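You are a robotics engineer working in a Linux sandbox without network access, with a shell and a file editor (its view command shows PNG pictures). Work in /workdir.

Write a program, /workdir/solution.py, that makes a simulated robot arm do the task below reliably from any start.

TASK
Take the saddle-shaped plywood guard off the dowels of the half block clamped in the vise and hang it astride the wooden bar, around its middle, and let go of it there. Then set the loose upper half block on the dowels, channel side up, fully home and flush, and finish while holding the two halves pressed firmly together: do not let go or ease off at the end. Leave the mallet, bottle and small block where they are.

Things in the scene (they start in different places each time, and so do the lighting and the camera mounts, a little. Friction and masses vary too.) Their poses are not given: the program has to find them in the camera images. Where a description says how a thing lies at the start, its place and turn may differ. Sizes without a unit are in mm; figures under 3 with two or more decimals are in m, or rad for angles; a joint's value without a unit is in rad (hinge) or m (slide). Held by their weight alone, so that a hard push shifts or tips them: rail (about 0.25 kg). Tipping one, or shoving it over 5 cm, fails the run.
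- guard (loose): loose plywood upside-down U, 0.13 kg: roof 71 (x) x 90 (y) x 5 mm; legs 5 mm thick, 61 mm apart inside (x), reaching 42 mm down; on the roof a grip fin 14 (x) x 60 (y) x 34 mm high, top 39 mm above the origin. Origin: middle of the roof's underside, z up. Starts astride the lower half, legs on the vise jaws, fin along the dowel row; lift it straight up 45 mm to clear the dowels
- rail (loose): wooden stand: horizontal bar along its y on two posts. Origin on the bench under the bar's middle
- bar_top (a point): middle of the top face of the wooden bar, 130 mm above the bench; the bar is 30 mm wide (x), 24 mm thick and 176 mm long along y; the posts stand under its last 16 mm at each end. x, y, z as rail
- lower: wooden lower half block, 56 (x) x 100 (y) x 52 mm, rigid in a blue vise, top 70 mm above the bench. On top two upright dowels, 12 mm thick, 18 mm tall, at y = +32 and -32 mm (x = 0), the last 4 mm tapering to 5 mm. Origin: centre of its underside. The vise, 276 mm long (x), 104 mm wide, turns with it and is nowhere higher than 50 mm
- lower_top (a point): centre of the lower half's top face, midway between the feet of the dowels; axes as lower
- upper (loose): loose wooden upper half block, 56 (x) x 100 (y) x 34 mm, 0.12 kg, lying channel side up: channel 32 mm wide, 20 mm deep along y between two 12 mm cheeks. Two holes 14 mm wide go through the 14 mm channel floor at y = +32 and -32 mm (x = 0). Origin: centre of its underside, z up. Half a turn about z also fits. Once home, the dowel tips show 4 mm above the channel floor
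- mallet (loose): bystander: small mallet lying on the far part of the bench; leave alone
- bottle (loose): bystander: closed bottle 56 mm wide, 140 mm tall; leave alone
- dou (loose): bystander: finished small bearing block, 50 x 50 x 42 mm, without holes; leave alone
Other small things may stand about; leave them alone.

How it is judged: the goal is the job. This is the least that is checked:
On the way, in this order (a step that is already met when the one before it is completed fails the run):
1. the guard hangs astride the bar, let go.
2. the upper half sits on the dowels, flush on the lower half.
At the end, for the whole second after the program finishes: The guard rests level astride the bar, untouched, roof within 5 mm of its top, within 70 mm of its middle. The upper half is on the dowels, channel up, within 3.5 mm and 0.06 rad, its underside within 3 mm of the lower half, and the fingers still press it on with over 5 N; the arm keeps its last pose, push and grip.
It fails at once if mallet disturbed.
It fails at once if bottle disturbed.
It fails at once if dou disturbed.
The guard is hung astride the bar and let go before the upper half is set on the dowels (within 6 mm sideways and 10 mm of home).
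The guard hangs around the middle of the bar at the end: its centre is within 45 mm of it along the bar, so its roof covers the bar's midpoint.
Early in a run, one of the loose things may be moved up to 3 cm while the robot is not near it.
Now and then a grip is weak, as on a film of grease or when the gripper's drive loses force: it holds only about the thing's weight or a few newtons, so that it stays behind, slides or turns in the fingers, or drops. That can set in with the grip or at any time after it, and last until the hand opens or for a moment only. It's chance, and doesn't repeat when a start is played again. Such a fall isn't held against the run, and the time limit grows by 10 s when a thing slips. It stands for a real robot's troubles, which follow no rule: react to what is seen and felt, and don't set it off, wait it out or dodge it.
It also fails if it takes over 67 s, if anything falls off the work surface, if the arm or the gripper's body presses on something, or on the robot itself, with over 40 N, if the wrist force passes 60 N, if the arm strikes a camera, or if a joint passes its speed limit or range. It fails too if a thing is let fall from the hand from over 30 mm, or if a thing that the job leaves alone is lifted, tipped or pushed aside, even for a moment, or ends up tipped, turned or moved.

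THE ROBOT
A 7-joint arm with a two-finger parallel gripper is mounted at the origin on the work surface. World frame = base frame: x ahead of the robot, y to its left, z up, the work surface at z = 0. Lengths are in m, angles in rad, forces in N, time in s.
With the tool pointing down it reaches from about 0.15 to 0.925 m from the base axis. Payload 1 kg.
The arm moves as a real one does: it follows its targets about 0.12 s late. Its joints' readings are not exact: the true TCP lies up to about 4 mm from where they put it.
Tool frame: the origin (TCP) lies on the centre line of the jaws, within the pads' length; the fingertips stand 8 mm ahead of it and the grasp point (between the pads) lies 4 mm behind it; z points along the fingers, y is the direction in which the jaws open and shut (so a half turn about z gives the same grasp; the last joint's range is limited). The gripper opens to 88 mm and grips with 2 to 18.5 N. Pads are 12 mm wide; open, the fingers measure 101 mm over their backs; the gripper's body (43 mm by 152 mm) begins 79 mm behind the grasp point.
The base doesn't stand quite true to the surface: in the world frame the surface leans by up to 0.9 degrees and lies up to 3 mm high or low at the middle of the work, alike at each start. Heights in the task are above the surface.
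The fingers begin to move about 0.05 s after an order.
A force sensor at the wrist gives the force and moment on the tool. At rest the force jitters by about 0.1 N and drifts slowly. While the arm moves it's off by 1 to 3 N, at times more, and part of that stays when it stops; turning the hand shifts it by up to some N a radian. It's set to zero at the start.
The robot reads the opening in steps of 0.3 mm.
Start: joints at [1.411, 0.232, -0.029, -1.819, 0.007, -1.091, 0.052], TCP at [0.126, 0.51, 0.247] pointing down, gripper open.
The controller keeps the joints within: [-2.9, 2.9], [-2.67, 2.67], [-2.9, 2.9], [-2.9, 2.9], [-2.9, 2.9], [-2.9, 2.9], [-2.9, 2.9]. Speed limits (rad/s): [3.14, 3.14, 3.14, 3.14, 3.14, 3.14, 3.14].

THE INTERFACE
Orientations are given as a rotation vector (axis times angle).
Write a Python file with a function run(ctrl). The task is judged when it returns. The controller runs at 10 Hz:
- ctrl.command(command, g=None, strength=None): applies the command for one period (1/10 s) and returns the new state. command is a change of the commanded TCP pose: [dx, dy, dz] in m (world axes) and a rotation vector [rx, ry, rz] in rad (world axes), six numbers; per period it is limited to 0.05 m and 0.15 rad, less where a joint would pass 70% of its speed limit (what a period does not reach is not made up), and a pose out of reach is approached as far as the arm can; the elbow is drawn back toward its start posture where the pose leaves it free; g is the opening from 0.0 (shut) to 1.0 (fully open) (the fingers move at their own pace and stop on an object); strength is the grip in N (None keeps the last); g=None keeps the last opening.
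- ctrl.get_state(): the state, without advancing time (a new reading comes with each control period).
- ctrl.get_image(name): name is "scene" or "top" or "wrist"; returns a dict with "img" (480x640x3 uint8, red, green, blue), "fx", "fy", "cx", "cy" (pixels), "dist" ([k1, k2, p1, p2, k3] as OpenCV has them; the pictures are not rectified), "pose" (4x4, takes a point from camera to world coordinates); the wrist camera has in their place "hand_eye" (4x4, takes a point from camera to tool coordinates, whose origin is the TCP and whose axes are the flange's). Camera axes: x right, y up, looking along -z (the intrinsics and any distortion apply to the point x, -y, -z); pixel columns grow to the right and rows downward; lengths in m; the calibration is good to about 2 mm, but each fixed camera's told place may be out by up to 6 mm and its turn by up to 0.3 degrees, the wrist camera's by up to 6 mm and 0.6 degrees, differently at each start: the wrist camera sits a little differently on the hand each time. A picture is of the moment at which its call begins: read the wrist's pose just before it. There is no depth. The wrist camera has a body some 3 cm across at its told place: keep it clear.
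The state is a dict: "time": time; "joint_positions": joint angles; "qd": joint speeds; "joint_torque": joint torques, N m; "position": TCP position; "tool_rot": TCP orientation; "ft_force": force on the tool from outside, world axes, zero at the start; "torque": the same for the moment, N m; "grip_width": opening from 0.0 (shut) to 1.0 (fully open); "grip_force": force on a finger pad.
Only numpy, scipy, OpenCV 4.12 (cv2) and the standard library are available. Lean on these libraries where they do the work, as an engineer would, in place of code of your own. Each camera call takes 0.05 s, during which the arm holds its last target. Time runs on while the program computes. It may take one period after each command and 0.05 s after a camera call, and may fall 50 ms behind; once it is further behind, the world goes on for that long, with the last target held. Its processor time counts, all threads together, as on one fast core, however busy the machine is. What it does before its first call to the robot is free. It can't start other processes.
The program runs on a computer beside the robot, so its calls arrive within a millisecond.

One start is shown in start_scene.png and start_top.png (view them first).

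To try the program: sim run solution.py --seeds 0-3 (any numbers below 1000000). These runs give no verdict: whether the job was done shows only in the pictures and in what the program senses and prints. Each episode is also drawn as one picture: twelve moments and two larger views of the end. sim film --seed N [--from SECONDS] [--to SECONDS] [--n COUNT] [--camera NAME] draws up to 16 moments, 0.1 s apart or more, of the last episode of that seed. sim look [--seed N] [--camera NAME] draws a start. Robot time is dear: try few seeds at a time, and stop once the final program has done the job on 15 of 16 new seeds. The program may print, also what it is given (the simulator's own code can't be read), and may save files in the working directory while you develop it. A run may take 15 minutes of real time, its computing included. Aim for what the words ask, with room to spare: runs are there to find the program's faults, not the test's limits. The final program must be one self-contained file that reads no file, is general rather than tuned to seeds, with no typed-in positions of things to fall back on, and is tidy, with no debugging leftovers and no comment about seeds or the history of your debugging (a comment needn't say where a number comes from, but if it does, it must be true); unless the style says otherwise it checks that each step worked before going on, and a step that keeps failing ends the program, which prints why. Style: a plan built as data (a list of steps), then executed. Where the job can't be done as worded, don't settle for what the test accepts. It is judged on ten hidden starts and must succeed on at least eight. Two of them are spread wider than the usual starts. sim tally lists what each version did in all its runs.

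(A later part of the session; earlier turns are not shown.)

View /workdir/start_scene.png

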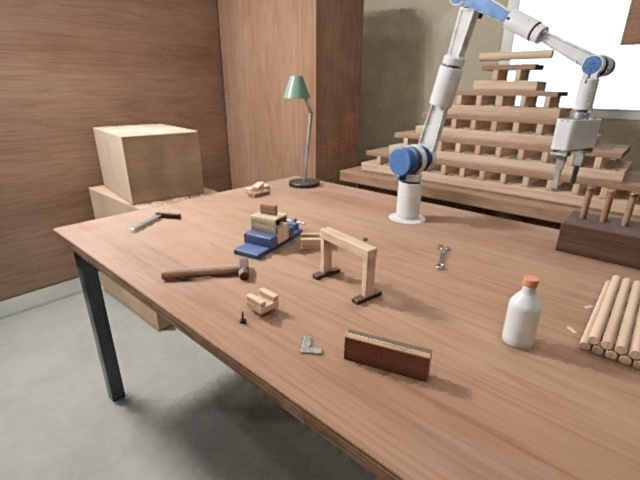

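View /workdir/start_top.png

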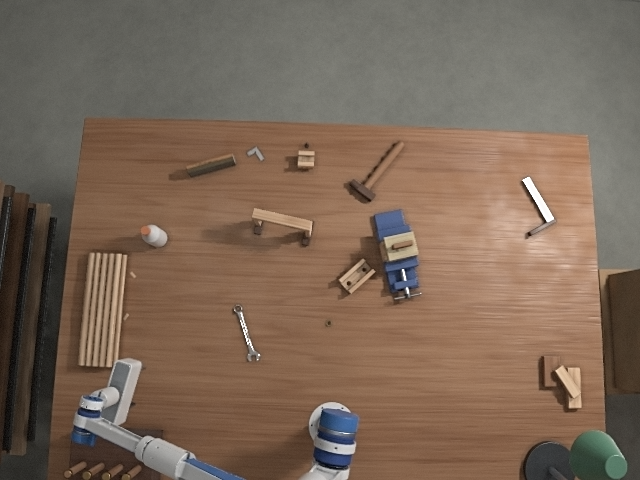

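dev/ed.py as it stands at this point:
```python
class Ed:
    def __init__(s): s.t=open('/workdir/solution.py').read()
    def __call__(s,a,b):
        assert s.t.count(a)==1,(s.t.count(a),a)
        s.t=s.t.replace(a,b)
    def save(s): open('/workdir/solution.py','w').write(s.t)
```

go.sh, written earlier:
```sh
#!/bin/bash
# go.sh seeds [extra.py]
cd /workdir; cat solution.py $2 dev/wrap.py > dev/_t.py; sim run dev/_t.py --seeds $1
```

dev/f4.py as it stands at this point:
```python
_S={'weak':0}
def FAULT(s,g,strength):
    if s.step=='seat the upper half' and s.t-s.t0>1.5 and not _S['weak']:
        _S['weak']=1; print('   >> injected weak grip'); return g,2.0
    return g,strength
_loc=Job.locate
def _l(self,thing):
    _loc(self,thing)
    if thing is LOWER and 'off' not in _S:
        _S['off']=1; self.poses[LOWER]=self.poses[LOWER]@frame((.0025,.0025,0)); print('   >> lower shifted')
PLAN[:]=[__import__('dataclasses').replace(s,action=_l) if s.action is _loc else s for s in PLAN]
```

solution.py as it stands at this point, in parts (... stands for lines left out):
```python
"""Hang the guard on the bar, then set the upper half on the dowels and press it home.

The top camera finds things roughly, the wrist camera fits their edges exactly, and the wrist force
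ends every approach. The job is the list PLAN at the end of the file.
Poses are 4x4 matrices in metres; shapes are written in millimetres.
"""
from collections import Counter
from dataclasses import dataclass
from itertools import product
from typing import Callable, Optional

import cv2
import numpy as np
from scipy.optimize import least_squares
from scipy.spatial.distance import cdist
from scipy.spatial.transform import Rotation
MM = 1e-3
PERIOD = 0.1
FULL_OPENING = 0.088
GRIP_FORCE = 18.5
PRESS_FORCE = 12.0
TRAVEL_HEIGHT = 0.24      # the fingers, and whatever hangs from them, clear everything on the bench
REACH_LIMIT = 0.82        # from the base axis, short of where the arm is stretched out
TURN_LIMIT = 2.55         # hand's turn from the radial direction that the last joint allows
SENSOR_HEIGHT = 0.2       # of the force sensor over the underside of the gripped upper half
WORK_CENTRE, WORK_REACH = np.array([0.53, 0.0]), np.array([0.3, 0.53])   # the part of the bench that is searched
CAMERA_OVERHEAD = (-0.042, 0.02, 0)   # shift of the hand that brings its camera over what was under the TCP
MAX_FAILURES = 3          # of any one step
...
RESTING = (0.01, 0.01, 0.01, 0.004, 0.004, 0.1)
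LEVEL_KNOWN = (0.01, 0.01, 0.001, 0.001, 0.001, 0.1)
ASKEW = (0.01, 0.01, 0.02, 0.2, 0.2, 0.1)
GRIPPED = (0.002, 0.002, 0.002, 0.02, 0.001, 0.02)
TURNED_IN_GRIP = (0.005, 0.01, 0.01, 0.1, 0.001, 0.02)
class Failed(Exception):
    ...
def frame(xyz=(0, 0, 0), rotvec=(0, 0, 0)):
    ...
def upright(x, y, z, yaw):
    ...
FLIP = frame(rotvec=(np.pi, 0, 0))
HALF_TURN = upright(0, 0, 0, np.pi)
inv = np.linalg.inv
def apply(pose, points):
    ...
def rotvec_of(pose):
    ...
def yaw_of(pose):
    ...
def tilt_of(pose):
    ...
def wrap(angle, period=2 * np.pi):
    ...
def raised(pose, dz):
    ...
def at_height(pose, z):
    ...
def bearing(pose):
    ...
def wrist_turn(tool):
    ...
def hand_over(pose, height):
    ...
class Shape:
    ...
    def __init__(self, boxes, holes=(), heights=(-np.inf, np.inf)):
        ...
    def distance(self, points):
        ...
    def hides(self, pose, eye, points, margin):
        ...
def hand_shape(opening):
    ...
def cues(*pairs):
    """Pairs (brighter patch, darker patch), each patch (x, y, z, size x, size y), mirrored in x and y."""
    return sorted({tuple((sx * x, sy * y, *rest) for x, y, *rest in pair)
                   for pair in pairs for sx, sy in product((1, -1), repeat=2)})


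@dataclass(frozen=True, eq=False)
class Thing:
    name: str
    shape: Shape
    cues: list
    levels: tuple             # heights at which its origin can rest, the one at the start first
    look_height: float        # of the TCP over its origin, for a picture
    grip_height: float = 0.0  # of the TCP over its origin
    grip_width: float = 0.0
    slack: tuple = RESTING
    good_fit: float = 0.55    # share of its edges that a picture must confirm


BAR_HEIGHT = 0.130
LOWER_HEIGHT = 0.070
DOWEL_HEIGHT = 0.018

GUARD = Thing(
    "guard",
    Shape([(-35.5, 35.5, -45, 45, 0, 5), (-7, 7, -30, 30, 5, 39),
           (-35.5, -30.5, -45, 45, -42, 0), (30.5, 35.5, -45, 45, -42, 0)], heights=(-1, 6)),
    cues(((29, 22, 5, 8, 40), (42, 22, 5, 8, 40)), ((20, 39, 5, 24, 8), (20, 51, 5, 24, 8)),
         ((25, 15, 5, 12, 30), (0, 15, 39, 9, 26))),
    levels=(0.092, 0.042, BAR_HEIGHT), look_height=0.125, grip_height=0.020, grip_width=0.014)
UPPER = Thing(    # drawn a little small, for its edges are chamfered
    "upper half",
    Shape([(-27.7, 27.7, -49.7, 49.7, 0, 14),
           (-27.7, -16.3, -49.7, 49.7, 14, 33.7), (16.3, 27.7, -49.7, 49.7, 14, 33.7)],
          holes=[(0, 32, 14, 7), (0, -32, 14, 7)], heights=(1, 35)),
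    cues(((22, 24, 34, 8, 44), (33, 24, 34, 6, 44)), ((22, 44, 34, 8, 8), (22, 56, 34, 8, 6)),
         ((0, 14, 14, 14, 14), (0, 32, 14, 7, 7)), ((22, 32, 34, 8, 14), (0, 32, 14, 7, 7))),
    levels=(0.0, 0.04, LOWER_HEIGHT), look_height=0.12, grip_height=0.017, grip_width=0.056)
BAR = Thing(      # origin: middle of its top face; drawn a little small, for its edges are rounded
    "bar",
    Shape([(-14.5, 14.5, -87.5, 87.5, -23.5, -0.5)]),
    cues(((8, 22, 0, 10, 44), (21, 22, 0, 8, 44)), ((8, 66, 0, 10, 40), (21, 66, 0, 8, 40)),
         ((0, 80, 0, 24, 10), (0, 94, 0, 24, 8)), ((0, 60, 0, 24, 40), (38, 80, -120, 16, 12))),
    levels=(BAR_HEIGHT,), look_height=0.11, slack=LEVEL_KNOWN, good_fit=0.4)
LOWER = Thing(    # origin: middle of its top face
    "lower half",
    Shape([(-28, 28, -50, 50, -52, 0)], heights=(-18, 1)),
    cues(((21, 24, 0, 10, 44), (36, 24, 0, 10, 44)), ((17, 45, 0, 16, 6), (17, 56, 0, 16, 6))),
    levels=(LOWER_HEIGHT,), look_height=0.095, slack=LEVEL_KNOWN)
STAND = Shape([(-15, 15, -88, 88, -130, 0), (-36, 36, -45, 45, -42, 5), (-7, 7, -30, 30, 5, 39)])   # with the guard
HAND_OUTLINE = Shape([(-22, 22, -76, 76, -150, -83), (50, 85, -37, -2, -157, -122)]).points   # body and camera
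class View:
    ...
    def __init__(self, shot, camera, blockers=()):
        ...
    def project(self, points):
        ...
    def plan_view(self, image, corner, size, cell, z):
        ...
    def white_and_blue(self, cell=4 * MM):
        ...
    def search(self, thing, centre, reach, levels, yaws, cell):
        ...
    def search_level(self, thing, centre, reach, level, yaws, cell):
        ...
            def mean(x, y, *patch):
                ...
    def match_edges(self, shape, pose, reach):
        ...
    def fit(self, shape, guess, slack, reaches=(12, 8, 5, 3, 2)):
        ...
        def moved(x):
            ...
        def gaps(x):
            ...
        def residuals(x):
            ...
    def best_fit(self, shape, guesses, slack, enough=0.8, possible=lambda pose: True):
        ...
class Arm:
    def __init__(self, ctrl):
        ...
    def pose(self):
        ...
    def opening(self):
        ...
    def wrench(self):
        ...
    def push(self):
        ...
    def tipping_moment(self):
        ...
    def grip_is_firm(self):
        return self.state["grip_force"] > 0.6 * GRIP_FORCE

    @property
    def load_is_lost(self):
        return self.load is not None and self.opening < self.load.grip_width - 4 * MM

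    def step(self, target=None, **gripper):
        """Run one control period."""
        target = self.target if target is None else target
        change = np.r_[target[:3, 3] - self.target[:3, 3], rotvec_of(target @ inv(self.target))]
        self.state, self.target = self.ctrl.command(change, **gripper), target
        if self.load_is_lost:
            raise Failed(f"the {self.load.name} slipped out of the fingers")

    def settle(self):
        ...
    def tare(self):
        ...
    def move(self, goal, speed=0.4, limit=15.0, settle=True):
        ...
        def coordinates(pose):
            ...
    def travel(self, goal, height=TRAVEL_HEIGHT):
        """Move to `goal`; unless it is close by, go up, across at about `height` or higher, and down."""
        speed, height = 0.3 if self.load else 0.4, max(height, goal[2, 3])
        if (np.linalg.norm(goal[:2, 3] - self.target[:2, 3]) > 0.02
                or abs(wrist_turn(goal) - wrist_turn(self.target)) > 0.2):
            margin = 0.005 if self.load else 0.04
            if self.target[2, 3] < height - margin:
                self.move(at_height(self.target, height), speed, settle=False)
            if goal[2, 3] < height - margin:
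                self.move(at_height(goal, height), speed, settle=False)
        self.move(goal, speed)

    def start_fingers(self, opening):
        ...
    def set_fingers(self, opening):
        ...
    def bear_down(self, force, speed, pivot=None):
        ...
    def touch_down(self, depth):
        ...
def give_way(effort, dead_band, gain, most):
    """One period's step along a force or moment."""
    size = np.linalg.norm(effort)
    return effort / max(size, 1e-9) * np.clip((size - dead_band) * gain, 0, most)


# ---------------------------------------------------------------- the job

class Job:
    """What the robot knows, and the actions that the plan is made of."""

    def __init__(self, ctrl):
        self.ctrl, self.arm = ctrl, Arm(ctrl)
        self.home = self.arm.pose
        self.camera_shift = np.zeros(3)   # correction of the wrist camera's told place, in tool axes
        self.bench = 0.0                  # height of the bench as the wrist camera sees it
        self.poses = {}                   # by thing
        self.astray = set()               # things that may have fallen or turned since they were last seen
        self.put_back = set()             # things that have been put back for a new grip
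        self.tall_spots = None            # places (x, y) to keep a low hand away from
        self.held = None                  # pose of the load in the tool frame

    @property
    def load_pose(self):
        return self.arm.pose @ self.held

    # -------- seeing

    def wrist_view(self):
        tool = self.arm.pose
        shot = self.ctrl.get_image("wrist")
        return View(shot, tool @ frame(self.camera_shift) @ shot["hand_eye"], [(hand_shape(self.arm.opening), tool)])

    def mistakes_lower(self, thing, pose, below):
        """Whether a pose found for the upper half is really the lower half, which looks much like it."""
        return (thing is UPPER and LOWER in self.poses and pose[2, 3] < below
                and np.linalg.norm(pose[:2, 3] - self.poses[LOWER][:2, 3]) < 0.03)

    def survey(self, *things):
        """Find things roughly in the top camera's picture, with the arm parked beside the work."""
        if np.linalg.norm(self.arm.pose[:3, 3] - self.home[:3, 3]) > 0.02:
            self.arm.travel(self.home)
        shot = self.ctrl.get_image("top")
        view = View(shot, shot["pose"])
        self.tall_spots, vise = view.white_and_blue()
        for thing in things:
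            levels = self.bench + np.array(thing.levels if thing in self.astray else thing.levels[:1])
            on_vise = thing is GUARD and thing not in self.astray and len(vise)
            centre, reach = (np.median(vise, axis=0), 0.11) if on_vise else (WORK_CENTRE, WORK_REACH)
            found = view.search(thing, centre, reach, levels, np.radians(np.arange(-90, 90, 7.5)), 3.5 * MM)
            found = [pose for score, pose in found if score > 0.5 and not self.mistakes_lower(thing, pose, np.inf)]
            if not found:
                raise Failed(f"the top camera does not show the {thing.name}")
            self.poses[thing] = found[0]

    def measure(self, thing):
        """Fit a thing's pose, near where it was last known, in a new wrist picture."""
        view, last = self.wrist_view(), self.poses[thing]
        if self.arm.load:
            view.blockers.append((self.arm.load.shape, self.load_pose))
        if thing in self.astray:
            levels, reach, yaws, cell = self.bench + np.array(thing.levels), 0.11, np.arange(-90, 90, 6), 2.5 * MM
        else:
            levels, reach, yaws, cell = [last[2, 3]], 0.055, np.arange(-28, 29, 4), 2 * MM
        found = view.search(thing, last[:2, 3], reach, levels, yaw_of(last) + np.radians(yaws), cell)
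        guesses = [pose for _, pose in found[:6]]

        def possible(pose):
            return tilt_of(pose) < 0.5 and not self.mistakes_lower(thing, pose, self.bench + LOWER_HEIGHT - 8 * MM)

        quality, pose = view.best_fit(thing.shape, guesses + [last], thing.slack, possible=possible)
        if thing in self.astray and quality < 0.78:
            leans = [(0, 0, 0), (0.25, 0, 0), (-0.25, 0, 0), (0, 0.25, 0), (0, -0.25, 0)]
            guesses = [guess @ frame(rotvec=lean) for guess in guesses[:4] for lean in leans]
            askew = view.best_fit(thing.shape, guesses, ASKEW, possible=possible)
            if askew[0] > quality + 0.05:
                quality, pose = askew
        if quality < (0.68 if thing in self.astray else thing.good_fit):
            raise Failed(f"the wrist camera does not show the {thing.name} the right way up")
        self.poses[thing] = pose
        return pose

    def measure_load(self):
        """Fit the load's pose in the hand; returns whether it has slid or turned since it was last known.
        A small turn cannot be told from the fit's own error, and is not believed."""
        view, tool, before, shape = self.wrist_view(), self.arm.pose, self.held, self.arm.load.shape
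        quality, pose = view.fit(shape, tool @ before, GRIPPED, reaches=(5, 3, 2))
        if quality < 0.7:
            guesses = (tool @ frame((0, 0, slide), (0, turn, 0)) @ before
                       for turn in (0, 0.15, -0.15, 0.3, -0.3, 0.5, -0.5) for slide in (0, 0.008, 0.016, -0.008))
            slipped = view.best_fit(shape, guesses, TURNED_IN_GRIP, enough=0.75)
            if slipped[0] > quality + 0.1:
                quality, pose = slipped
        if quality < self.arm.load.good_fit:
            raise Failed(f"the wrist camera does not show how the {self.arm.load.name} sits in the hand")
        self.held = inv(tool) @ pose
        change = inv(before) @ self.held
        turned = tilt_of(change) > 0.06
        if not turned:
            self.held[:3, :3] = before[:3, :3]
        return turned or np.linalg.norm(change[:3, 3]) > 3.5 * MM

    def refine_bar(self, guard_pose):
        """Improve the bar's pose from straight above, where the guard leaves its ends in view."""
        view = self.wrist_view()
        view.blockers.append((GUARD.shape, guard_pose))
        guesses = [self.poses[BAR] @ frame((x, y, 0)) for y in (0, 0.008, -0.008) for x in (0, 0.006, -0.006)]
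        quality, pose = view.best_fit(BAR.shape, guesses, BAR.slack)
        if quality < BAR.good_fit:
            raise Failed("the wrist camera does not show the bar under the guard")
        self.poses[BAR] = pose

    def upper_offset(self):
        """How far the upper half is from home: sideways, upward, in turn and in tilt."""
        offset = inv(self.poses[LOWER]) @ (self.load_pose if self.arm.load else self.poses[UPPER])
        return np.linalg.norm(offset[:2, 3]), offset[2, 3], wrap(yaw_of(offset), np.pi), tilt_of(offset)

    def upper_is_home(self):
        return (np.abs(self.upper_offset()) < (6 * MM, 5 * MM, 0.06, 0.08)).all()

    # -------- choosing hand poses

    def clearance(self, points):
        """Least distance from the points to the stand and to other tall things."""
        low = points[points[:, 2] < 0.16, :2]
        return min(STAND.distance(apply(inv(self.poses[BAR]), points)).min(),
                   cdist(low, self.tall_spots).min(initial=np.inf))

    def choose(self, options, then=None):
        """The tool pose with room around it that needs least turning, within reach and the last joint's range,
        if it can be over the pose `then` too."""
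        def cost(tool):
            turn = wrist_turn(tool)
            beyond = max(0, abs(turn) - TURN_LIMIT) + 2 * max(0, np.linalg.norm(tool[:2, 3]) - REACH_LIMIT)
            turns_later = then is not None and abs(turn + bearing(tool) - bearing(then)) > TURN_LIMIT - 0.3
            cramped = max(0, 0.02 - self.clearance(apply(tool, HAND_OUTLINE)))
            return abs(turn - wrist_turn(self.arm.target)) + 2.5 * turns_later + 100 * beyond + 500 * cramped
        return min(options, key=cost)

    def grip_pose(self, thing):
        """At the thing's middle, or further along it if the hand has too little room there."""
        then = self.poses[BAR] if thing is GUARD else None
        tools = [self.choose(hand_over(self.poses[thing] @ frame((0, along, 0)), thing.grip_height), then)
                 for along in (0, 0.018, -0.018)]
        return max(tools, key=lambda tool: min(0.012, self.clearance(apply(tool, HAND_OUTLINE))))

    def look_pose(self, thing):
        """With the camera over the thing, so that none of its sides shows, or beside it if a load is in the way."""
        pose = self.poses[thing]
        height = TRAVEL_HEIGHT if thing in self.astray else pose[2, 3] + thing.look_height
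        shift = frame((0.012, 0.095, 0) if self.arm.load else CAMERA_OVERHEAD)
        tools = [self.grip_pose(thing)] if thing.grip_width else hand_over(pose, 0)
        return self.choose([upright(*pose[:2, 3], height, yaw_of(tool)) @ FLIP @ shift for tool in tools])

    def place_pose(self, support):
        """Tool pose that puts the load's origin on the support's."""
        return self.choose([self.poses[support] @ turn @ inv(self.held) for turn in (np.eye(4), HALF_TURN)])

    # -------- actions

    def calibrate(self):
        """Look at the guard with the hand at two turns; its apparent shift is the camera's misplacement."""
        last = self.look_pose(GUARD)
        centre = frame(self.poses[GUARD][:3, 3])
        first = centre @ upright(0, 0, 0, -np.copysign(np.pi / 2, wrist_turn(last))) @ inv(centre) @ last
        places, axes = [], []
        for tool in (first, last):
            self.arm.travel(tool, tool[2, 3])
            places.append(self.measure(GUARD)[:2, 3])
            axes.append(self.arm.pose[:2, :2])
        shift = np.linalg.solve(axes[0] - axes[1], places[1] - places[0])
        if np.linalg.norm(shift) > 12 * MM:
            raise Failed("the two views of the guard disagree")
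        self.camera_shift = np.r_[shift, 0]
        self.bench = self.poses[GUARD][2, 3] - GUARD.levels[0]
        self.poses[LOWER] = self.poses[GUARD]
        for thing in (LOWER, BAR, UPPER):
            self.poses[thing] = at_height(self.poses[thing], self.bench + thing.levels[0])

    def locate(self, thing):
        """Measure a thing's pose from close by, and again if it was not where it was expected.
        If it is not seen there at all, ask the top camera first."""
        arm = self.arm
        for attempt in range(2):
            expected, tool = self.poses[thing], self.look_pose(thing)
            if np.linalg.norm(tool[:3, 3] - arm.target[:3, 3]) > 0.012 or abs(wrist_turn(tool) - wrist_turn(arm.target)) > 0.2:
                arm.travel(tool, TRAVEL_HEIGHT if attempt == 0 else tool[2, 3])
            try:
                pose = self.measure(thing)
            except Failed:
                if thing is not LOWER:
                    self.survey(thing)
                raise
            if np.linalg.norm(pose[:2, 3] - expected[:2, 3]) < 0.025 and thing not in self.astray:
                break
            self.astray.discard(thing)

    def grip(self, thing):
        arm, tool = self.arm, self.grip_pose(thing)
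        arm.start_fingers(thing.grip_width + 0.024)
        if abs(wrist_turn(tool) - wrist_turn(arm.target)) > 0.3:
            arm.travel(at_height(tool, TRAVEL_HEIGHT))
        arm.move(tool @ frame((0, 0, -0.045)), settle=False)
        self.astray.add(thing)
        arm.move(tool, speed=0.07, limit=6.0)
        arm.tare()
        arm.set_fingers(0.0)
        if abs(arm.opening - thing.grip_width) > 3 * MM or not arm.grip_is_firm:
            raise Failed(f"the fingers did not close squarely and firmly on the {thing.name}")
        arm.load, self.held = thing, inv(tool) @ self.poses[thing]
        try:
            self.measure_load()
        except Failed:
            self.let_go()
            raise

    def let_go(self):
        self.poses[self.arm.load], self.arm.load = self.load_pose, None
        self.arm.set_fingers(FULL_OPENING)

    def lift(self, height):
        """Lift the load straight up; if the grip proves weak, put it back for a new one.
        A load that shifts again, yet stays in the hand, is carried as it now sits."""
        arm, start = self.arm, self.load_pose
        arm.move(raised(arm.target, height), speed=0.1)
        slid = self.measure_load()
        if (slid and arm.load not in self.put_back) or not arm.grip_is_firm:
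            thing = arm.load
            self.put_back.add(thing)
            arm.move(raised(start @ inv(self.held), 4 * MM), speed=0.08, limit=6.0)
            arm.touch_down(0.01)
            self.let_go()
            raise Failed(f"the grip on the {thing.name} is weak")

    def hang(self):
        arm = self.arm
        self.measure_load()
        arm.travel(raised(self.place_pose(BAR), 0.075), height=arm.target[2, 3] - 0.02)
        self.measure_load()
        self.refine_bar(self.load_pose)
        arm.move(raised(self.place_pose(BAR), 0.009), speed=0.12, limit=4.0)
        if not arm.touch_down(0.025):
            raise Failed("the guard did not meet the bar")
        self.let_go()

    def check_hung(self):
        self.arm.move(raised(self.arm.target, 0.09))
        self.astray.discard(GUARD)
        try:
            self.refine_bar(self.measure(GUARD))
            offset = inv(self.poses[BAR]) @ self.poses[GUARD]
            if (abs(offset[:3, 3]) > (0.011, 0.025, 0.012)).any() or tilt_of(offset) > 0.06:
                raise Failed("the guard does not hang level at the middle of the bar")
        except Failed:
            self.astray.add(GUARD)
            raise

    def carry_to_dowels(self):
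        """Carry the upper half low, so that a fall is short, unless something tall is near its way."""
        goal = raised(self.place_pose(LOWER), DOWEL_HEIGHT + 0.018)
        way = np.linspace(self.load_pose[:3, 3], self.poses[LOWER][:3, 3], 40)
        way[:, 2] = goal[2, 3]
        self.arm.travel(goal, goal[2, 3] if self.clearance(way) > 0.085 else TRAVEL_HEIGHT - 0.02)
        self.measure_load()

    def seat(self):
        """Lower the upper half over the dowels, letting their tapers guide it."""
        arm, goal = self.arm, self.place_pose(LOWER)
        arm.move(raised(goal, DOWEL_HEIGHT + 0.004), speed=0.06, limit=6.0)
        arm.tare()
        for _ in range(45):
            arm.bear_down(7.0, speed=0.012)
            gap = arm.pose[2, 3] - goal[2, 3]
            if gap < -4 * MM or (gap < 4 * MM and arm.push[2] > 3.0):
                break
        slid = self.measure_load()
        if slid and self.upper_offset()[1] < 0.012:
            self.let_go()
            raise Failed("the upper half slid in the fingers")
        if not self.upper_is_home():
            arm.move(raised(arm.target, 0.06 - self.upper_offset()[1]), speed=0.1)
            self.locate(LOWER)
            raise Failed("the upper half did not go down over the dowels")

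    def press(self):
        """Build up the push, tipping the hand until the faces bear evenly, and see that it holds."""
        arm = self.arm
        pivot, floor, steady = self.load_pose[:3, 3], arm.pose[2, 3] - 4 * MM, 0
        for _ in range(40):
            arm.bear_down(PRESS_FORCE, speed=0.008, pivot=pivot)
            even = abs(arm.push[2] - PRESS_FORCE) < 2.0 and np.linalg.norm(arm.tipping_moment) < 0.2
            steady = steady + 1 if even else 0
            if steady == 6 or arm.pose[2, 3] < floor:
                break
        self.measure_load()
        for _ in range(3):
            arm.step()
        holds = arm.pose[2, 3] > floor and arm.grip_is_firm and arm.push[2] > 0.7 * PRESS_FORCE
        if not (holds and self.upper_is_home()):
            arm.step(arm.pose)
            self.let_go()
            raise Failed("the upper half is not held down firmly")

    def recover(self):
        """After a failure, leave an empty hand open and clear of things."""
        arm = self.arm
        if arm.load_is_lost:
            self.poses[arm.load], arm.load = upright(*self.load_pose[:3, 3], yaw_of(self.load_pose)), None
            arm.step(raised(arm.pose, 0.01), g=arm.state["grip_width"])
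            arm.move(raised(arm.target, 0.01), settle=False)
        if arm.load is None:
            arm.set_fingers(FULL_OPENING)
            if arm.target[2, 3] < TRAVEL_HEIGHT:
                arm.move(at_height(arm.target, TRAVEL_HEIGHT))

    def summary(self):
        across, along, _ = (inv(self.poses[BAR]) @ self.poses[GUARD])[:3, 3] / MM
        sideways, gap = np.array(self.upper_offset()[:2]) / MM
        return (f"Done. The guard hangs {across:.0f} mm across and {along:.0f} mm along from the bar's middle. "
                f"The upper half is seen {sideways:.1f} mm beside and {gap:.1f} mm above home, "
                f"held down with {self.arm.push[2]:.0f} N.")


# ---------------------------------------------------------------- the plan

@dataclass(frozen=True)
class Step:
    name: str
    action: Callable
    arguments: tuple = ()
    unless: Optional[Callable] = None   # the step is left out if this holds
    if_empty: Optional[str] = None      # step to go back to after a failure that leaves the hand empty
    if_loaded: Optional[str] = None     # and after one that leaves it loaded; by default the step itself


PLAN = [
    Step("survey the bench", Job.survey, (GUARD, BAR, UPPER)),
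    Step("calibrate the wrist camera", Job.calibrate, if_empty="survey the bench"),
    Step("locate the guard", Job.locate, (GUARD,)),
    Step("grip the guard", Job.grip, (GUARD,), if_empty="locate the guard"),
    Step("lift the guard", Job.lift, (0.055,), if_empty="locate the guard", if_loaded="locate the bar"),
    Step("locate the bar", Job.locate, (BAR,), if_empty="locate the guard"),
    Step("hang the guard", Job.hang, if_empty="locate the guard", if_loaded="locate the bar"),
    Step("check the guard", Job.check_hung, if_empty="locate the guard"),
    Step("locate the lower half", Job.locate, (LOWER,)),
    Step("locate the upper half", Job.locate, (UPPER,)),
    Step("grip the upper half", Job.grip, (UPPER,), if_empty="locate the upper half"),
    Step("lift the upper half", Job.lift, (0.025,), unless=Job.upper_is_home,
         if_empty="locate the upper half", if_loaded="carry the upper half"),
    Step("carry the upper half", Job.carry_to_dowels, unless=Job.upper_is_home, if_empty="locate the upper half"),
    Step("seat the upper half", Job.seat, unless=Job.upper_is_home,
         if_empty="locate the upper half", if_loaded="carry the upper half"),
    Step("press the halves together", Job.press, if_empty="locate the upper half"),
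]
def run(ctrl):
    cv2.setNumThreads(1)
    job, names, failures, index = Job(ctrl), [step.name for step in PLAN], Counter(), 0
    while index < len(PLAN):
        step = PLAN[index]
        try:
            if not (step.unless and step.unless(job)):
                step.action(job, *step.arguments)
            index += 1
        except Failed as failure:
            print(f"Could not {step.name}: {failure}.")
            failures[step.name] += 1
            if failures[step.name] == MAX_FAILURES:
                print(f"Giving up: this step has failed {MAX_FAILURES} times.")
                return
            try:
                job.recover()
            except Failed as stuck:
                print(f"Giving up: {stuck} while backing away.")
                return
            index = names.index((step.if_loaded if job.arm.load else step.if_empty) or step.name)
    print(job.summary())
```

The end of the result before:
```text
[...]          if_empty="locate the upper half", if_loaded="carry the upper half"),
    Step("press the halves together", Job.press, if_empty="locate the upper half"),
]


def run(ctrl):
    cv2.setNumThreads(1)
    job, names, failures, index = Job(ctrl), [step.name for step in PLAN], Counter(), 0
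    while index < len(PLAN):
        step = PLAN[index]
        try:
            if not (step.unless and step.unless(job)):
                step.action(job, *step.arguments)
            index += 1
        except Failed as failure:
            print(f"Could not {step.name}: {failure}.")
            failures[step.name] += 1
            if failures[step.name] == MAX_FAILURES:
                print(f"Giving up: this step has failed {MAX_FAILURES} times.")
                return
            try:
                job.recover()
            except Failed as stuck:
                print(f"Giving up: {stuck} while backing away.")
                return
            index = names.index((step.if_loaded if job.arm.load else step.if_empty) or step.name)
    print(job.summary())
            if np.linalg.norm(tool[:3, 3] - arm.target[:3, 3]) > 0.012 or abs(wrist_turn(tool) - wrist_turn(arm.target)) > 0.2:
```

```bash
cd /workdir; python3 - <<'E'
import sys; sys.path.insert(0,'dev')
from ed import Ed
rep=Ed()
rep("grip_height=0.017","grip_height=0.019")
rep("""    def step(self, target=None""","""    def is_near(self, tool, distance):
        \"\"\"Whether a pose lies within `distance` sideways and needs hardly any turn.\"\"\"
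        return (np.linalg.norm(tool[:2, 3] - self.target[:2, 3]) < distance
                and abs(wrist_turn(tool) - wrist_turn(self.target)) < 0.25)

    def step(self, target=None""")
rep("""        if (np.linalg.norm(goal[:2, 3] - self.target[:2, 3]) > 0.02
                or abs(wrist_turn(goal) - wrist_turn(self.target)) > 0.2):
""","""        if not self.is_near(goal, 0.02):
""")
rep("""            if np.linalg.norm(tool[:3, 3] - arm.target[:3, 3]) > 0.012 or abs(wrist_turn(tool) - wrist_turn(arm.target)) > 0.2:
""","""            if not arm.is_near(tool, 0.012) or abs(tool[2, 3] - arm.target[2, 3]) > 0.012:
""")
rep("        if abs(wrist_turn(tool) - wrist_turn(arm.target)) > 0.3:\n","        if not arm.is_near(tool, 0.1):\n")
rep("If it is not seen there at all, ask the top camera first.","If it is not seen at all, look for it with the top camera, for the next try.")
rep("across, along, _ = (inv(self.poses[BAR]) @ self.poses[GUARD])[:3, 3] / MM","across, along = abs(inv(self.poses[BAR]) @ self.poses[GUARD])[:2, 3] / MM")
rep("{gap:.1f} mm above home","{gap:+.1f} mm above home")
rep("    def hang(self):\n","    def hang(self):\n        \"\"\"Lower the guard over the bar until it rests there, and let go.\"\"\"\n")
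rep("    def grip(self, thing):\n","    def grip(self, thing):\n        \"\"\"Close the fingers on a thing, and see that they hold it as they should.\"\"\"\n")
rep("    def check_hung(self):\n","    def check_hung(self):\n        \"\"\"Rise clear, and see that the guard hangs level around the bar's middle.\"\"\"\n")
rep("""    def is_near""","""    def is_near""")
rep("""            if not (step.unless and""","""            if not (step.unless and""")
rep.save()
E
cat > dev/f5.py <<'E'
_S={}
def FAULT(s,g,strength):
    if s.step=='carry the upper half' and s.t-s.t0>.1 and 'w' not in _S:
        _S['w']=s.t; print('   >> injected weak grip'); return g,2.0
    if 'w' in _S and 'r' not in _S and s.t>_S['w']+1.5:
        _S['r']=1; return g,18.5
    return g,strength
_gp=Job.grip_pose
def _g(self,thing):
    return _gp(self,thing)@frame((.018 if thing is UPPER else 0,0,0))
Job.grip_pose=_g
_loc=Job.locate
def _l(self,thing):
    _loc(self,thing)
    if thing is LOWER and 'off' not in _S:
        _S['off']=1; self.poses[LOWER]=self.poses[LOWER]@frame((.005,.006,0)); print('   >> lower shifted')
PLAN[:]=[__import__('dataclasses').replace(s,action=_l) if s.action is _loc else s for s in PLAN]
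E
(cat dev/f_drop.py; cat <<'E'
DROPS.update({'carry the upper half':(1.2,56)})
_rc=Job.recover
def _r(self):
    _rc(self)
    if 'x' not in globals():
        globals()['x']=1; self.poses[UPPER]=frame((-.2,0,0))@self.poses[UPPER]; print('   >> wrong idea of where it fell')
Job.recover=_r
E
) > dev/f6.py
dev/go.sh 14 dev/f5.py | sed -n '1,2p;/locate the lower/,$p'; dev/go.sh 15 dev/f6.py | grep -v held| sed -n '1,2p;/locate the lower/,$p'
```

```text
seed 14: ran (50.86 s, 0.56 s of it while the program computed)
  peaks (forces smoothed over 0.04 s; joint_speed as a share of its limit): {'wrist_N': 13.86, 'joint_speed': 0.46}
     19.6 locate the lower half
          fit lower half q=0.84 [ 504.3 -204.5   73.6] [11.9 -0.   0. ]
       >> lower shifted
     22.8 locate the upper half
          fit upper half q=0.95 [467.9 -81.4   6.2] [-90.4   0.   -0. ]
     26.1 grip the upper half
          fit upper half q=0.82 [467.6 -81.1   4.8] [-90.4   0.2  -0. ]
          held [-18.2  -0.2  20.8] [0. 0.] w 55.9 gf 18.5 tcp [485.8 -81.5  25.6]
     28.6 lift the upper half
          fit upper half q=0.84 [468.  -81.2  29.6] [-90.5  -0.   -0. ]
          held [-18.2  -0.2  20.8] [0. 0.] w 55.9 gf 18.5 tcp [486.1 -81.5  50.5]
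     29.2 carry the upper half
       >> injected weak grip
          fit upper half q=0.75 [ 508.4 -198.   109.7] [-168.    -0.1    0.5]
          held [-17.9  -0.1  21.1] [0. 0.] w 55.9 gf 18.5 tcp [ 512.  -215.5  130.8]
     32.0 seat the upper half
          fit upper half q=0.77 [ 508.7 -197.7   92.7] [-168.    -0.1   -0.1]
          fit lower half q=0.96 [ 505.5 -205.4   73.8] [11.7  0.  -0. ]
    Could not seat the upper half: the upper half did not go down over the dowels.
     40.7 carry the upper half
          fit upper half q=0.74 [ 505.  -205.8  109.6] [-168.2   -0.1    0.6]
          held [-17.9  -0.1  21.1] [0. 0.] w 55.9 gf 18.5 tcp [ 508.5 -223.3  130.8]
     41.6 seat the upper half
          fit upper half q=0.78 [ 505.5 -205.5   74.5] [-168.    -0.1    0.4]
          held [-18.    0.   21.2] [0. 0.] w 55.9 gf 18.5 tcp [ 509.2 -223.2   95.8]
     44.4 press the halves together
          fit upper half q=0.76 [ 505.6 -205.6   74.3] [-168.     0.5    0.4]
          held [-17.9   0.   21.3] [0. 0.] w 55.9 gf 18.5 tcp [ 509.4 -223.2   95.5]
    Done. The guard hangs 0 mm across and 0 mm along from the bar's middle. The upper half is seen 0.2 mm beside and +0.5 mm above home, held down with 12 N.
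    id c90b7e shift [ 2.6 -1.   0. ] minq {'guard': 0.79, 'bar': 0.89, 'lower half': 0.84, 'upper half': 0.74} maxq7 2.09
    end 48.6s hold 12.1..12.5 side [-0.3 -0.1] cop [-2.1  4.9] offset [ 0.2  0.5 -0.   0.7] hand tilt [ 0.6 -0.3] guard on bar [0.3 0.4 0.1]
seed 14 drawn, picture: /workdir/pics/film_35_14.png
1 run
seed 15: ran (58.22 s, 2.77 s of it while the program computed)
  peaks (forces smoothed over 0.04 s; joint_speed as a share of its limit): {'wrist_N': 13.55, 'joint_speed': 0.55}
     18.2 locate the lower half
          fit lower half q=0.76 [466.  -36.2  76.7] [-15.9   0.   -0. ]
     20.7 locate the upper half
          fit upper half q=0.90 [ 515.2 -194.2    6.8] [51.1 -0.  -0. ]
     24.8 grip the upper half
          fit upper half q=0.95 [ 515.2 -194.7    6.6] [51.   1.1 -0.9]
     27.4 lift the upper half
          fit upper half q=0.92 [ 515.7 -194.9   32.2] [51.   0.9 -0.8]
     28.1 carry the upper half
       >> injected drop
    Could not carry the upper half: the upper half slipped out of the fingers.
       >> wrong idea of where it fell
     32.0 locate the upper half
          fit upper half q=0.34 [372.1 -10.3  67.1] [72.5  0.   0. ]
          fit upper half q=0.60 [402.6  18.1 -56.2] [71.4  0.2 12.2]
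    Could not locate the upper half: the wrist camera does not show the upper half the right way up.
     38.7 locate the upper half
          fit upper half q=0.94 [ 487.3 -172.5    7.5] [32.  0. -0.]
          fit upper half q=0.89 [ 487.5 -174.1    7. ] [32.   0.  -0.1]
     43.6 grip the upper half
          fit upper half q=0.94 [ 487.8 -174.9    7.1] [31.9  0.6 -0.9]
     46.4 lift the upper half
          fit upper half q=0.96 [ 487.9 -174.9   32.2] [32.   0.5 -0.9]
     47.0 carry the upper half
          fit upper half q=0.80 [466.3 -36.1 112.8] [-16.   -0.3  -1. ]
     49.2 seat the upper half
          fit upper half q=0.86 [466.5 -37.   77.8] [-15.9  -0.2  -1. ]
     52.2 press the halves together
          fit upper half q=0.85 [466.7 -37.1  77.8] [-15.8  -0.   -1. ]
    id 183a6d shift [0.7 5.9 0. ] minq {'guard': 0.8, 'bar': 0.77, 'lower half': 0.76, 'upper half': 0.34} maxq7 1.81
    end 55.9s hold 10.8..11.5 side [-0.6 -0.1] cop [14.8 -7.1] offset [1.1 1.2 0.  0.5] hand tilt [0.4 0.3] guard on bar [-0.6  1.3 -0.3]
seed 15 drawn, picture: /workdir/pics/film_36_15.png
1 run
```

```bash
cd /workdir; awk 'length>120' solution.py; sed -n 306,565p solution.py
```

```bash
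cd /workdir; sim run solution.py --seeds 100-107 | grep -v printed
```

```text
        a, b, c, peak = (values[np.arange(len(k)), k] for values in (before, middle, after, peak))
        shift = steps[k] + 0.25 * np.clip((c - a) / (2 * b - a - c + 1e-9), -1, 1)
        weight = np.clip((peak - 0.03) / 0.08, 0, 1)
        return shape.points[seen], normal, pixel + shift[:, None] * normal, weight, crease[seen]

    def fit(self, shape, guess, slack, reaches=(12, 8, 5, 3, 2)):
        """Refine a pose on the picture's edges; `slack` is how far each of its six freedoms may be off.
        Returns (share of the edge points that found their edge, pose)."""
        def moved(x):
            return guess @ frame(*np.split(x * slack, 2))

        def gaps(x):
            return np.sum((self.project(apply(moved(x), points)) - found) * normal, axis=1)

        def residuals(x):
            scaled = gaps(x) * 4 / reach    # Cauchy loss on the edges, squares on the slack
            return np.r_[weight * reach / 4 * np.sign(scaled) * np.sqrt(np.log1p(scaled ** 2)), x]

        x = np.zeros(6)
        for reach in reaches:
            matches = self.match_edges(shape, moved(x), reach)
            if matches is None:
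                return 0.0, guess
            points, normal, found, weight, crease = matches
            x = least_squares(residuals, x, method="lm", max_nfev=60, xtol=1e-3, ftol=1e-3).x
        tolerance = max(1.2, 0.55 * MM * self.matrix[0, 0] / np.linalg.norm(self.eye - guess[:3, 3]))
        return np.average((abs(gaps(x)) < tolerance) & (weight > 0.2), weights=1 - 0.5 * crease), moved(x)

    def best_fit(self, shape, guesses, slack, enough=0.8, possible=lambda pose: True):
        """Fit from one guess after another, until one is good enough."""
        best = (0.0, None)
        for guess in guesses:
            quality, pose = self.fit(shape, guess, slack)
            if quality > best[0] and possible(pose):
                best = quality, pose
            if best[0] >= enough:
                break
        return best


# ---------------------------------------------------------------- the arm

class Arm:
    def __init__(self, ctrl):
        self.ctrl = ctrl
        self.state = ctrl.get_state()
        self.target = self.pose
        self.load = None          # the Thing in the hand
        self.rest = self.wrench   # the sensor's reading when nothing was being touched

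    @property
    def pose(self):
        return frame(self.state["position"], self.state["tool_rot"])

    @property
    def opening(self):
        return self.state["grip_width"] * FULL_OPENING

    @property
    def wrench(self):
        return np.r_[self.state["ft_force"], self.state["torque"]]

    @property
    def push(self):
        """Force and moment of whatever is being touched."""
        return self.wrench - self.rest

    @property
    def tipping_moment(self):
        """Moment of the push about the middle of the gripped upper half's underside, in x and y."""
        return (self.push[3:] + np.cross((0, 0, SENSOR_HEIGHT), self.push[:3]))[:2]

    @property
    def grip_is_firm(self):
        return self.state["grip_force"] > 0.6 * GRIP_FORCE

    @property
    def load_is_lost(self):
        return self.load is not None and self.opening < self.load.grip_width - 4 * MM

    def is_near(self, tool, distance):
        """Whether a pose lies within `distance` sideways and needs hardly any turn."""
        return (np.linalg.norm(tool[:2, 3] - self.target[:2, 3]) < distance
                and abs(wrist_turn(tool) - wrist_turn(self.target)) < 0.25)

    def step(self, target=None, **gripper):
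        """Run one control period."""
        target = self.target if target is None else target
        change = np.r_[target[:3, 3] - self.target[:3, 3], rotvec_of(target @ inv(self.target))]
        self.state, self.target = self.ctrl.command(change, **gripper), target
        if self.load_is_lost:
            raise Failed(f"the {self.load.name} slipped out of the fingers")

    def settle(self):
        for _ in range(5):
            self.step()
            if np.abs(self.state["qd"]).max() < 0.025:
                break

    def tare(self):
        first = self.wrench
        self.step()
        self.rest = (first + self.wrench) / 2

    def move(self, goal, speed=0.4, limit=15.0, settle=True):
        """Move smoothly in a straight line, turning the hand the way round that the last joint allows.
        Backs off and fails if a force of more than `limit` stands against the move."""
        def coordinates(pose):
            yaw = bearing(pose) + wrist_turn(pose)
            return np.r_[pose[:3, 3], yaw, rotvec_of(upright(0, 0, 0, -yaw) @ pose @ FLIP)]

        start, force = coordinates(self.target), self.wrench[:3]
        way = coordinates(goal) - start
        distance, turn = np.linalg.norm(way[:3]), np.linalg.norm(way[3:])
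        ahead = way[:3] / max(distance, MM)
        duration = max(1.5 * distance / speed, 1.5 * turn / 1.4, 2.2 * np.sqrt(distance))
        for u in np.linspace(0, 1, int(duration / PERIOD) + 2)[1:]:
            now = start + way * u * u * (3 - 2 * u)
            self.step(upright(*now[:4]) @ frame(rotvec=now[4:]) @ FLIP)
            if (self.wrench[:3] - force) @ ahead < -limit - max(0, force @ ahead):
                self.step(frame(-5 * MM * ahead) @ self.pose)
                raise Failed("the hand met something on its way")
        if settle:
            self.settle()
            miss = np.linalg.norm(self.pose[:3, 3] - goal[:3, 3])
            if miss > 0.03:
                self.target = self.pose
                raise Failed("the arm did not reach its goal")
            if miss > 3 * MM or np.linalg.norm(rotvec_of(goal @ inv(self.pose))) > 0.015:
                self.target = self.pose    # the controller drops what a period does not reach
                self.step(goal)
                self.settle()

    def travel(self, goal, height=TRAVEL_HEIGHT):
        """Move to `goal`; unless it is close by, go up, across at about `height` or higher, and down."""
        speed, height = 0.3 if self.load else 0.4, max(height, goal[2, 3])
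        if not self.is_near(goal, 0.02):
            margin = 0.005 if self.load else 0.04
            if self.target[2, 3] < height - margin:
                self.move(at_height(self.target, height), speed, settle=False)
            if goal[2, 3] < height - margin:
                self.move(at_height(goal, height), speed, settle=False)
        self.move(goal, speed)

    def start_fingers(self, opening):
        self.step(g=min(1.0, opening / FULL_OPENING), strength=GRIP_FORCE)

    def set_fingers(self, opening):
        self.start_fingers(opening)
        for _ in range(15):
            before = self.opening
            self.step()
            if abs(self.opening - before) < 0.5 * MM:
                break

    def bear_down(self, force, speed, pivot=None):
        """One period of pushing down with `force`, no faster than `speed`, giving way to sideways forces
        and, if a pivot is given, to moments that tip the hand about it."""
        push = self.push
        down = np.clip((force - push[2]) * speed / force, -speed, speed) * PERIOD
        change = frame((*give_way(push[:2], 0.7, 0.15 * MM, 0.5 * MM), -down))
        if pivot is not None:
            tip = give_way(self.tipping_moment, 0.05, 0.0045, 0.0015)
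            change = change @ frame(pivot, (*tip, 0)) @ frame(-pivot)
        self.step(change @ self.target)

    def touch_down(self, depth):
        """Lower the load by up to `depth` until it rests on something; returns whether it does."""
        floor = self.target[2, 3] - depth
        self.tare()
        while self.target[2, 3] > floor:
            self.step(raised(self.target, -0.012 * PERIOD))
            if self.push[2] > 2.0:
                return True
        return False


def give_way(effort, dead_band, gain, most):
    """One period's step along a force or moment."""
    size = np.linalg.norm(effort)
    return effort / max(size, 1e-9) * np.clip((size - dead_band) * gain, 0, most)


# ---------------------------------------------------------------- the job

class Job:
    """What the robot knows, and the actions that the plan is made of."""

    def __init__(self, ctrl):
        self.ctrl, self.arm = ctrl, Arm(ctrl)
        self.home = self.arm.pose
        self.camera_shift = np.zeros(3)   # correction of the wrist camera's told place, in tool axes
        self.bench = 0.0                  # height of the bench as the wrist camera sees it
        self.poses = {}                   # by thing
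        self.astray = set()               # things that may have fallen or turned since they were last seen
        self.put_back = set()             # things that have been put back for a new grip
        self.tall_spots = None            # places (x, y) to keep a low hand away from
        self.held = None                  # pose of the load in the tool frame

    @property
    def load_pose(self):
        return self.arm.pose @ self.held

    # -------- seeing

    def wrist_view(self):
        tool = self.arm.pose
        shot = self.ctrl.get_image("wrist")
        return View(shot, tool @ frame(self.camera_shift) @ shot["hand_eye"], [(hand_shape(self.arm.opening), tool)])

    def mistakes_lower(self, thing, pose, below):
        """Whether a pose found for the upper half is really the lower half, which looks much like it."""
        return (thing is UPPER and LOWER in self.poses and pose[2, 3] < below
                and np.linalg.norm(pose[:2, 3] - self.poses[LOWER][:2, 3]) < 0.03)

    def survey(self, *things):
        """Find things roughly in the top camera's picture, with the arm parked beside the work."""
        if np.linalg.norm(self.arm.pose[:3, 3] - self.home[:3, 3]) > 0.02:
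            self.arm.travel(self.home)
        shot = self.ctrl.get_image("top")
        view = View(shot, shot["pose"])
        self.tall_spots, vise = view.white_and_blue()
        for thing in things:
            levels = self.bench + np.array(thing.levels if thing in self.astray else thing.levels[:1])
            on_vise = thing is GUARD and thing not in self.astray and len(vise)
            centre, reach = (np.median(vise, axis=0), 0.11) if on_vise else (WORK_CENTRE, WORK_REACH)
            found = view.search(thing, centre, reach, levels, np.radians(np.arange(-90, 90, 7.5)), 3.5 * MM)
            found = [pose for score, pose in found if score > 0.5 and not self.mistakes_lower(thing, pose, np.inf)]
            if not found:
                raise Failed(f"the top camera does not show the {thing.name}")
            self.poses[thing] = found[0]

    def measure(self, thing):
        """Fit a thing's pose, near where it was last known, in a new wrist picture."""
        view, last = self.wrist_view(), self.poses[thing]
        if self.arm.load:
            view.blockers.append((self.arm.load.shape, self.load_pose))
        if thing in self.astray:
            levels, reach, yaws, cell = self.bench + np.array(thing.levels), 0.11, np.arange(-90, 90, 6), 2.5 * MM
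        else:
            levels, reach, yaws, cell = [last[2, 3]], 0.055, np.arange(-28, 29, 4), 2 * MM
        found = view.search(thing, last[:2, 3], reach, levels, yaw_of(last) + np.radians(yaws), cell)
        guesses = [pose for _, pose in found[:6]]

        def possible(pose):
            return tilt_of(pose) < 0.5 and not self.mistakes_lower(thing, pose, self.bench + LOWER_HEIGHT - 8 * MM)

        quality, pose = view.best_fit(thing.shape, guesses + [last], thing.slack, possible=possible)
        if thing in self.astray and quality < 0.78:
            leans = [(0, 0, 0), (0.25, 0, 0), (-0.25, 0, 0), (0, 0.25, 0), (0, -0.25, 0)]
            guesses = [guess @ frame(rotvec=lean) for guess in guesses[:4] for lean in leans]
            askew = view.best_fit(thing.shape, guesses, ASKEW, possible=possible)
            if askew[0] > quality + 0.05:
                quality, pose = askew
        if quality < (0.68 if thing in self.astray else thing.good_fit):
            raise Failed(f"the wrist camera does not show the {thing.name} the right way up")
        self.poses[thing] = pose
        return pose

    def measure_load(self):
```

```text
seed 100: ran (38.3 s, 0.75 s of it while the program computed)
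  peaks (forces smoothed over 0.04 s; joint_speed as a share of its limit): {'wrist_N': 12.25, 'joint_speed': 0.45}
    Done. The guard hangs 2 mm across and 3 mm along from the bar's middle. The upper half is seen 0.1 mm beside and +0.4 mm above home, held down with 12 N.
seed 101: ran (45.54 s, 1.44 s of it while the program computed)
  peaks (forces smoothed over 0.04 s; joint_speed as a share of its limit): {'wrist_N': 9.72, 'joint_speed': 0.42}
    Could not lift the guard: the grip on the guard is weak.
    Done. The guard hangs 1 mm across and 2 mm along from the bar's middle. The upper half is seen 0.7 mm beside and +0.4 mm above home, held down with 11 N.
seed 102: ran (39.38 s, 0.88 s of it while the program computed)
  peaks (forces smoothed over 0.04 s; joint_speed as a share of its limit): {'wrist_N': 14.55, 'joint_speed': 0.46}
    Done. The guard hangs 1 mm across and 0 mm along from the bar's middle. The upper half is seen 1.0 mm beside and +0.4 mm above home, held down with 12 N.
seed 103: ran (35.56 s, 0.91 s of it while the program computed)
  peaks (forces smoothed over 0.04 s; joint_speed as a share of its limit): {'wrist_N': 12.06, 'joint_speed': 0.43}
    Done. The guard hangs 2 mm across and 2 mm along from the bar's middle. The upper half is seen 0.6 mm beside and +1.2 mm above home, held down with 11 N.
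seed 104: ran (36.98 s, 1.03 s of it while the program computed)
  peaks (forces smoothed over 0.04 s; joint_speed as a share of its limit): {'wrist_N': 10.78, 'joint_speed': 0.43}
    Done. The guard hangs 1 mm across and 1 mm along from the bar's middle. The upper half is seen 0.5 mm beside and +1.1 mm above home, held down with 11 N.
seed 105: ran (38.08 s, 0.78 s of it while the program computed)
  peaks (forces smoothed over 0.04 s; joint_speed as a share of its limit): {'wrist_N': 12.86, 'joint_speed': 0.45}
    Done. The guard hangs 0 mm across and 0 mm along from the bar's middle. The upper half is seen 1.0 mm beside and +0.3 mm above home, held down with 11 N.
seed 106: ran (46.57 s, 1.07 s of it while the program computed)
  peaks (forces smoothed over 0.04 s; joint_speed as a share of its limit): {'wrist_N': 10.06, 'joint_speed': 0.42}
    Could not lift the upper half: the upper half slipped out of the fingers.
    Done. The guard hangs 1 mm across and 1 mm along from the bar's middle. The upper half is seen 0.8 mm beside and +0.7 mm above home, held down with 11 N.
seed 107: ran (42.78 s, 0.82 s of it while the program computed)
  peaks (forces smoothed over 0.04 s; joint_speed as a share of its limit): {'wrist_N': 10.82, 'joint_speed': 0.43}
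    Done. The guard hangs 1 mm across and 1 mm along from the bar's middle. The upper half is seen 1.0 mm beside and +0.3 mm above home, held down with 12 N.
seed 100 drawn, picture: /workdir/pics/film_44_100.png
seed 101 drawn, picture: /workdir/pics/film_44_101.png
seed 102 drawn, picture: /workdir/pics/film_44_102.png
seed 103 drawn, picture: /workdir/pics/film_44_103.png
seed 104 drawn, picture: /workdir/pics/film_44_104.png
seed 105 drawn, picture: /workdir/pics/film_44_105.png
seed 106 drawn, picture: /workdir/pics/film_44_106.png
seed 107 drawn, picture: /workdir/pics/film_44_107.png
8 run
```

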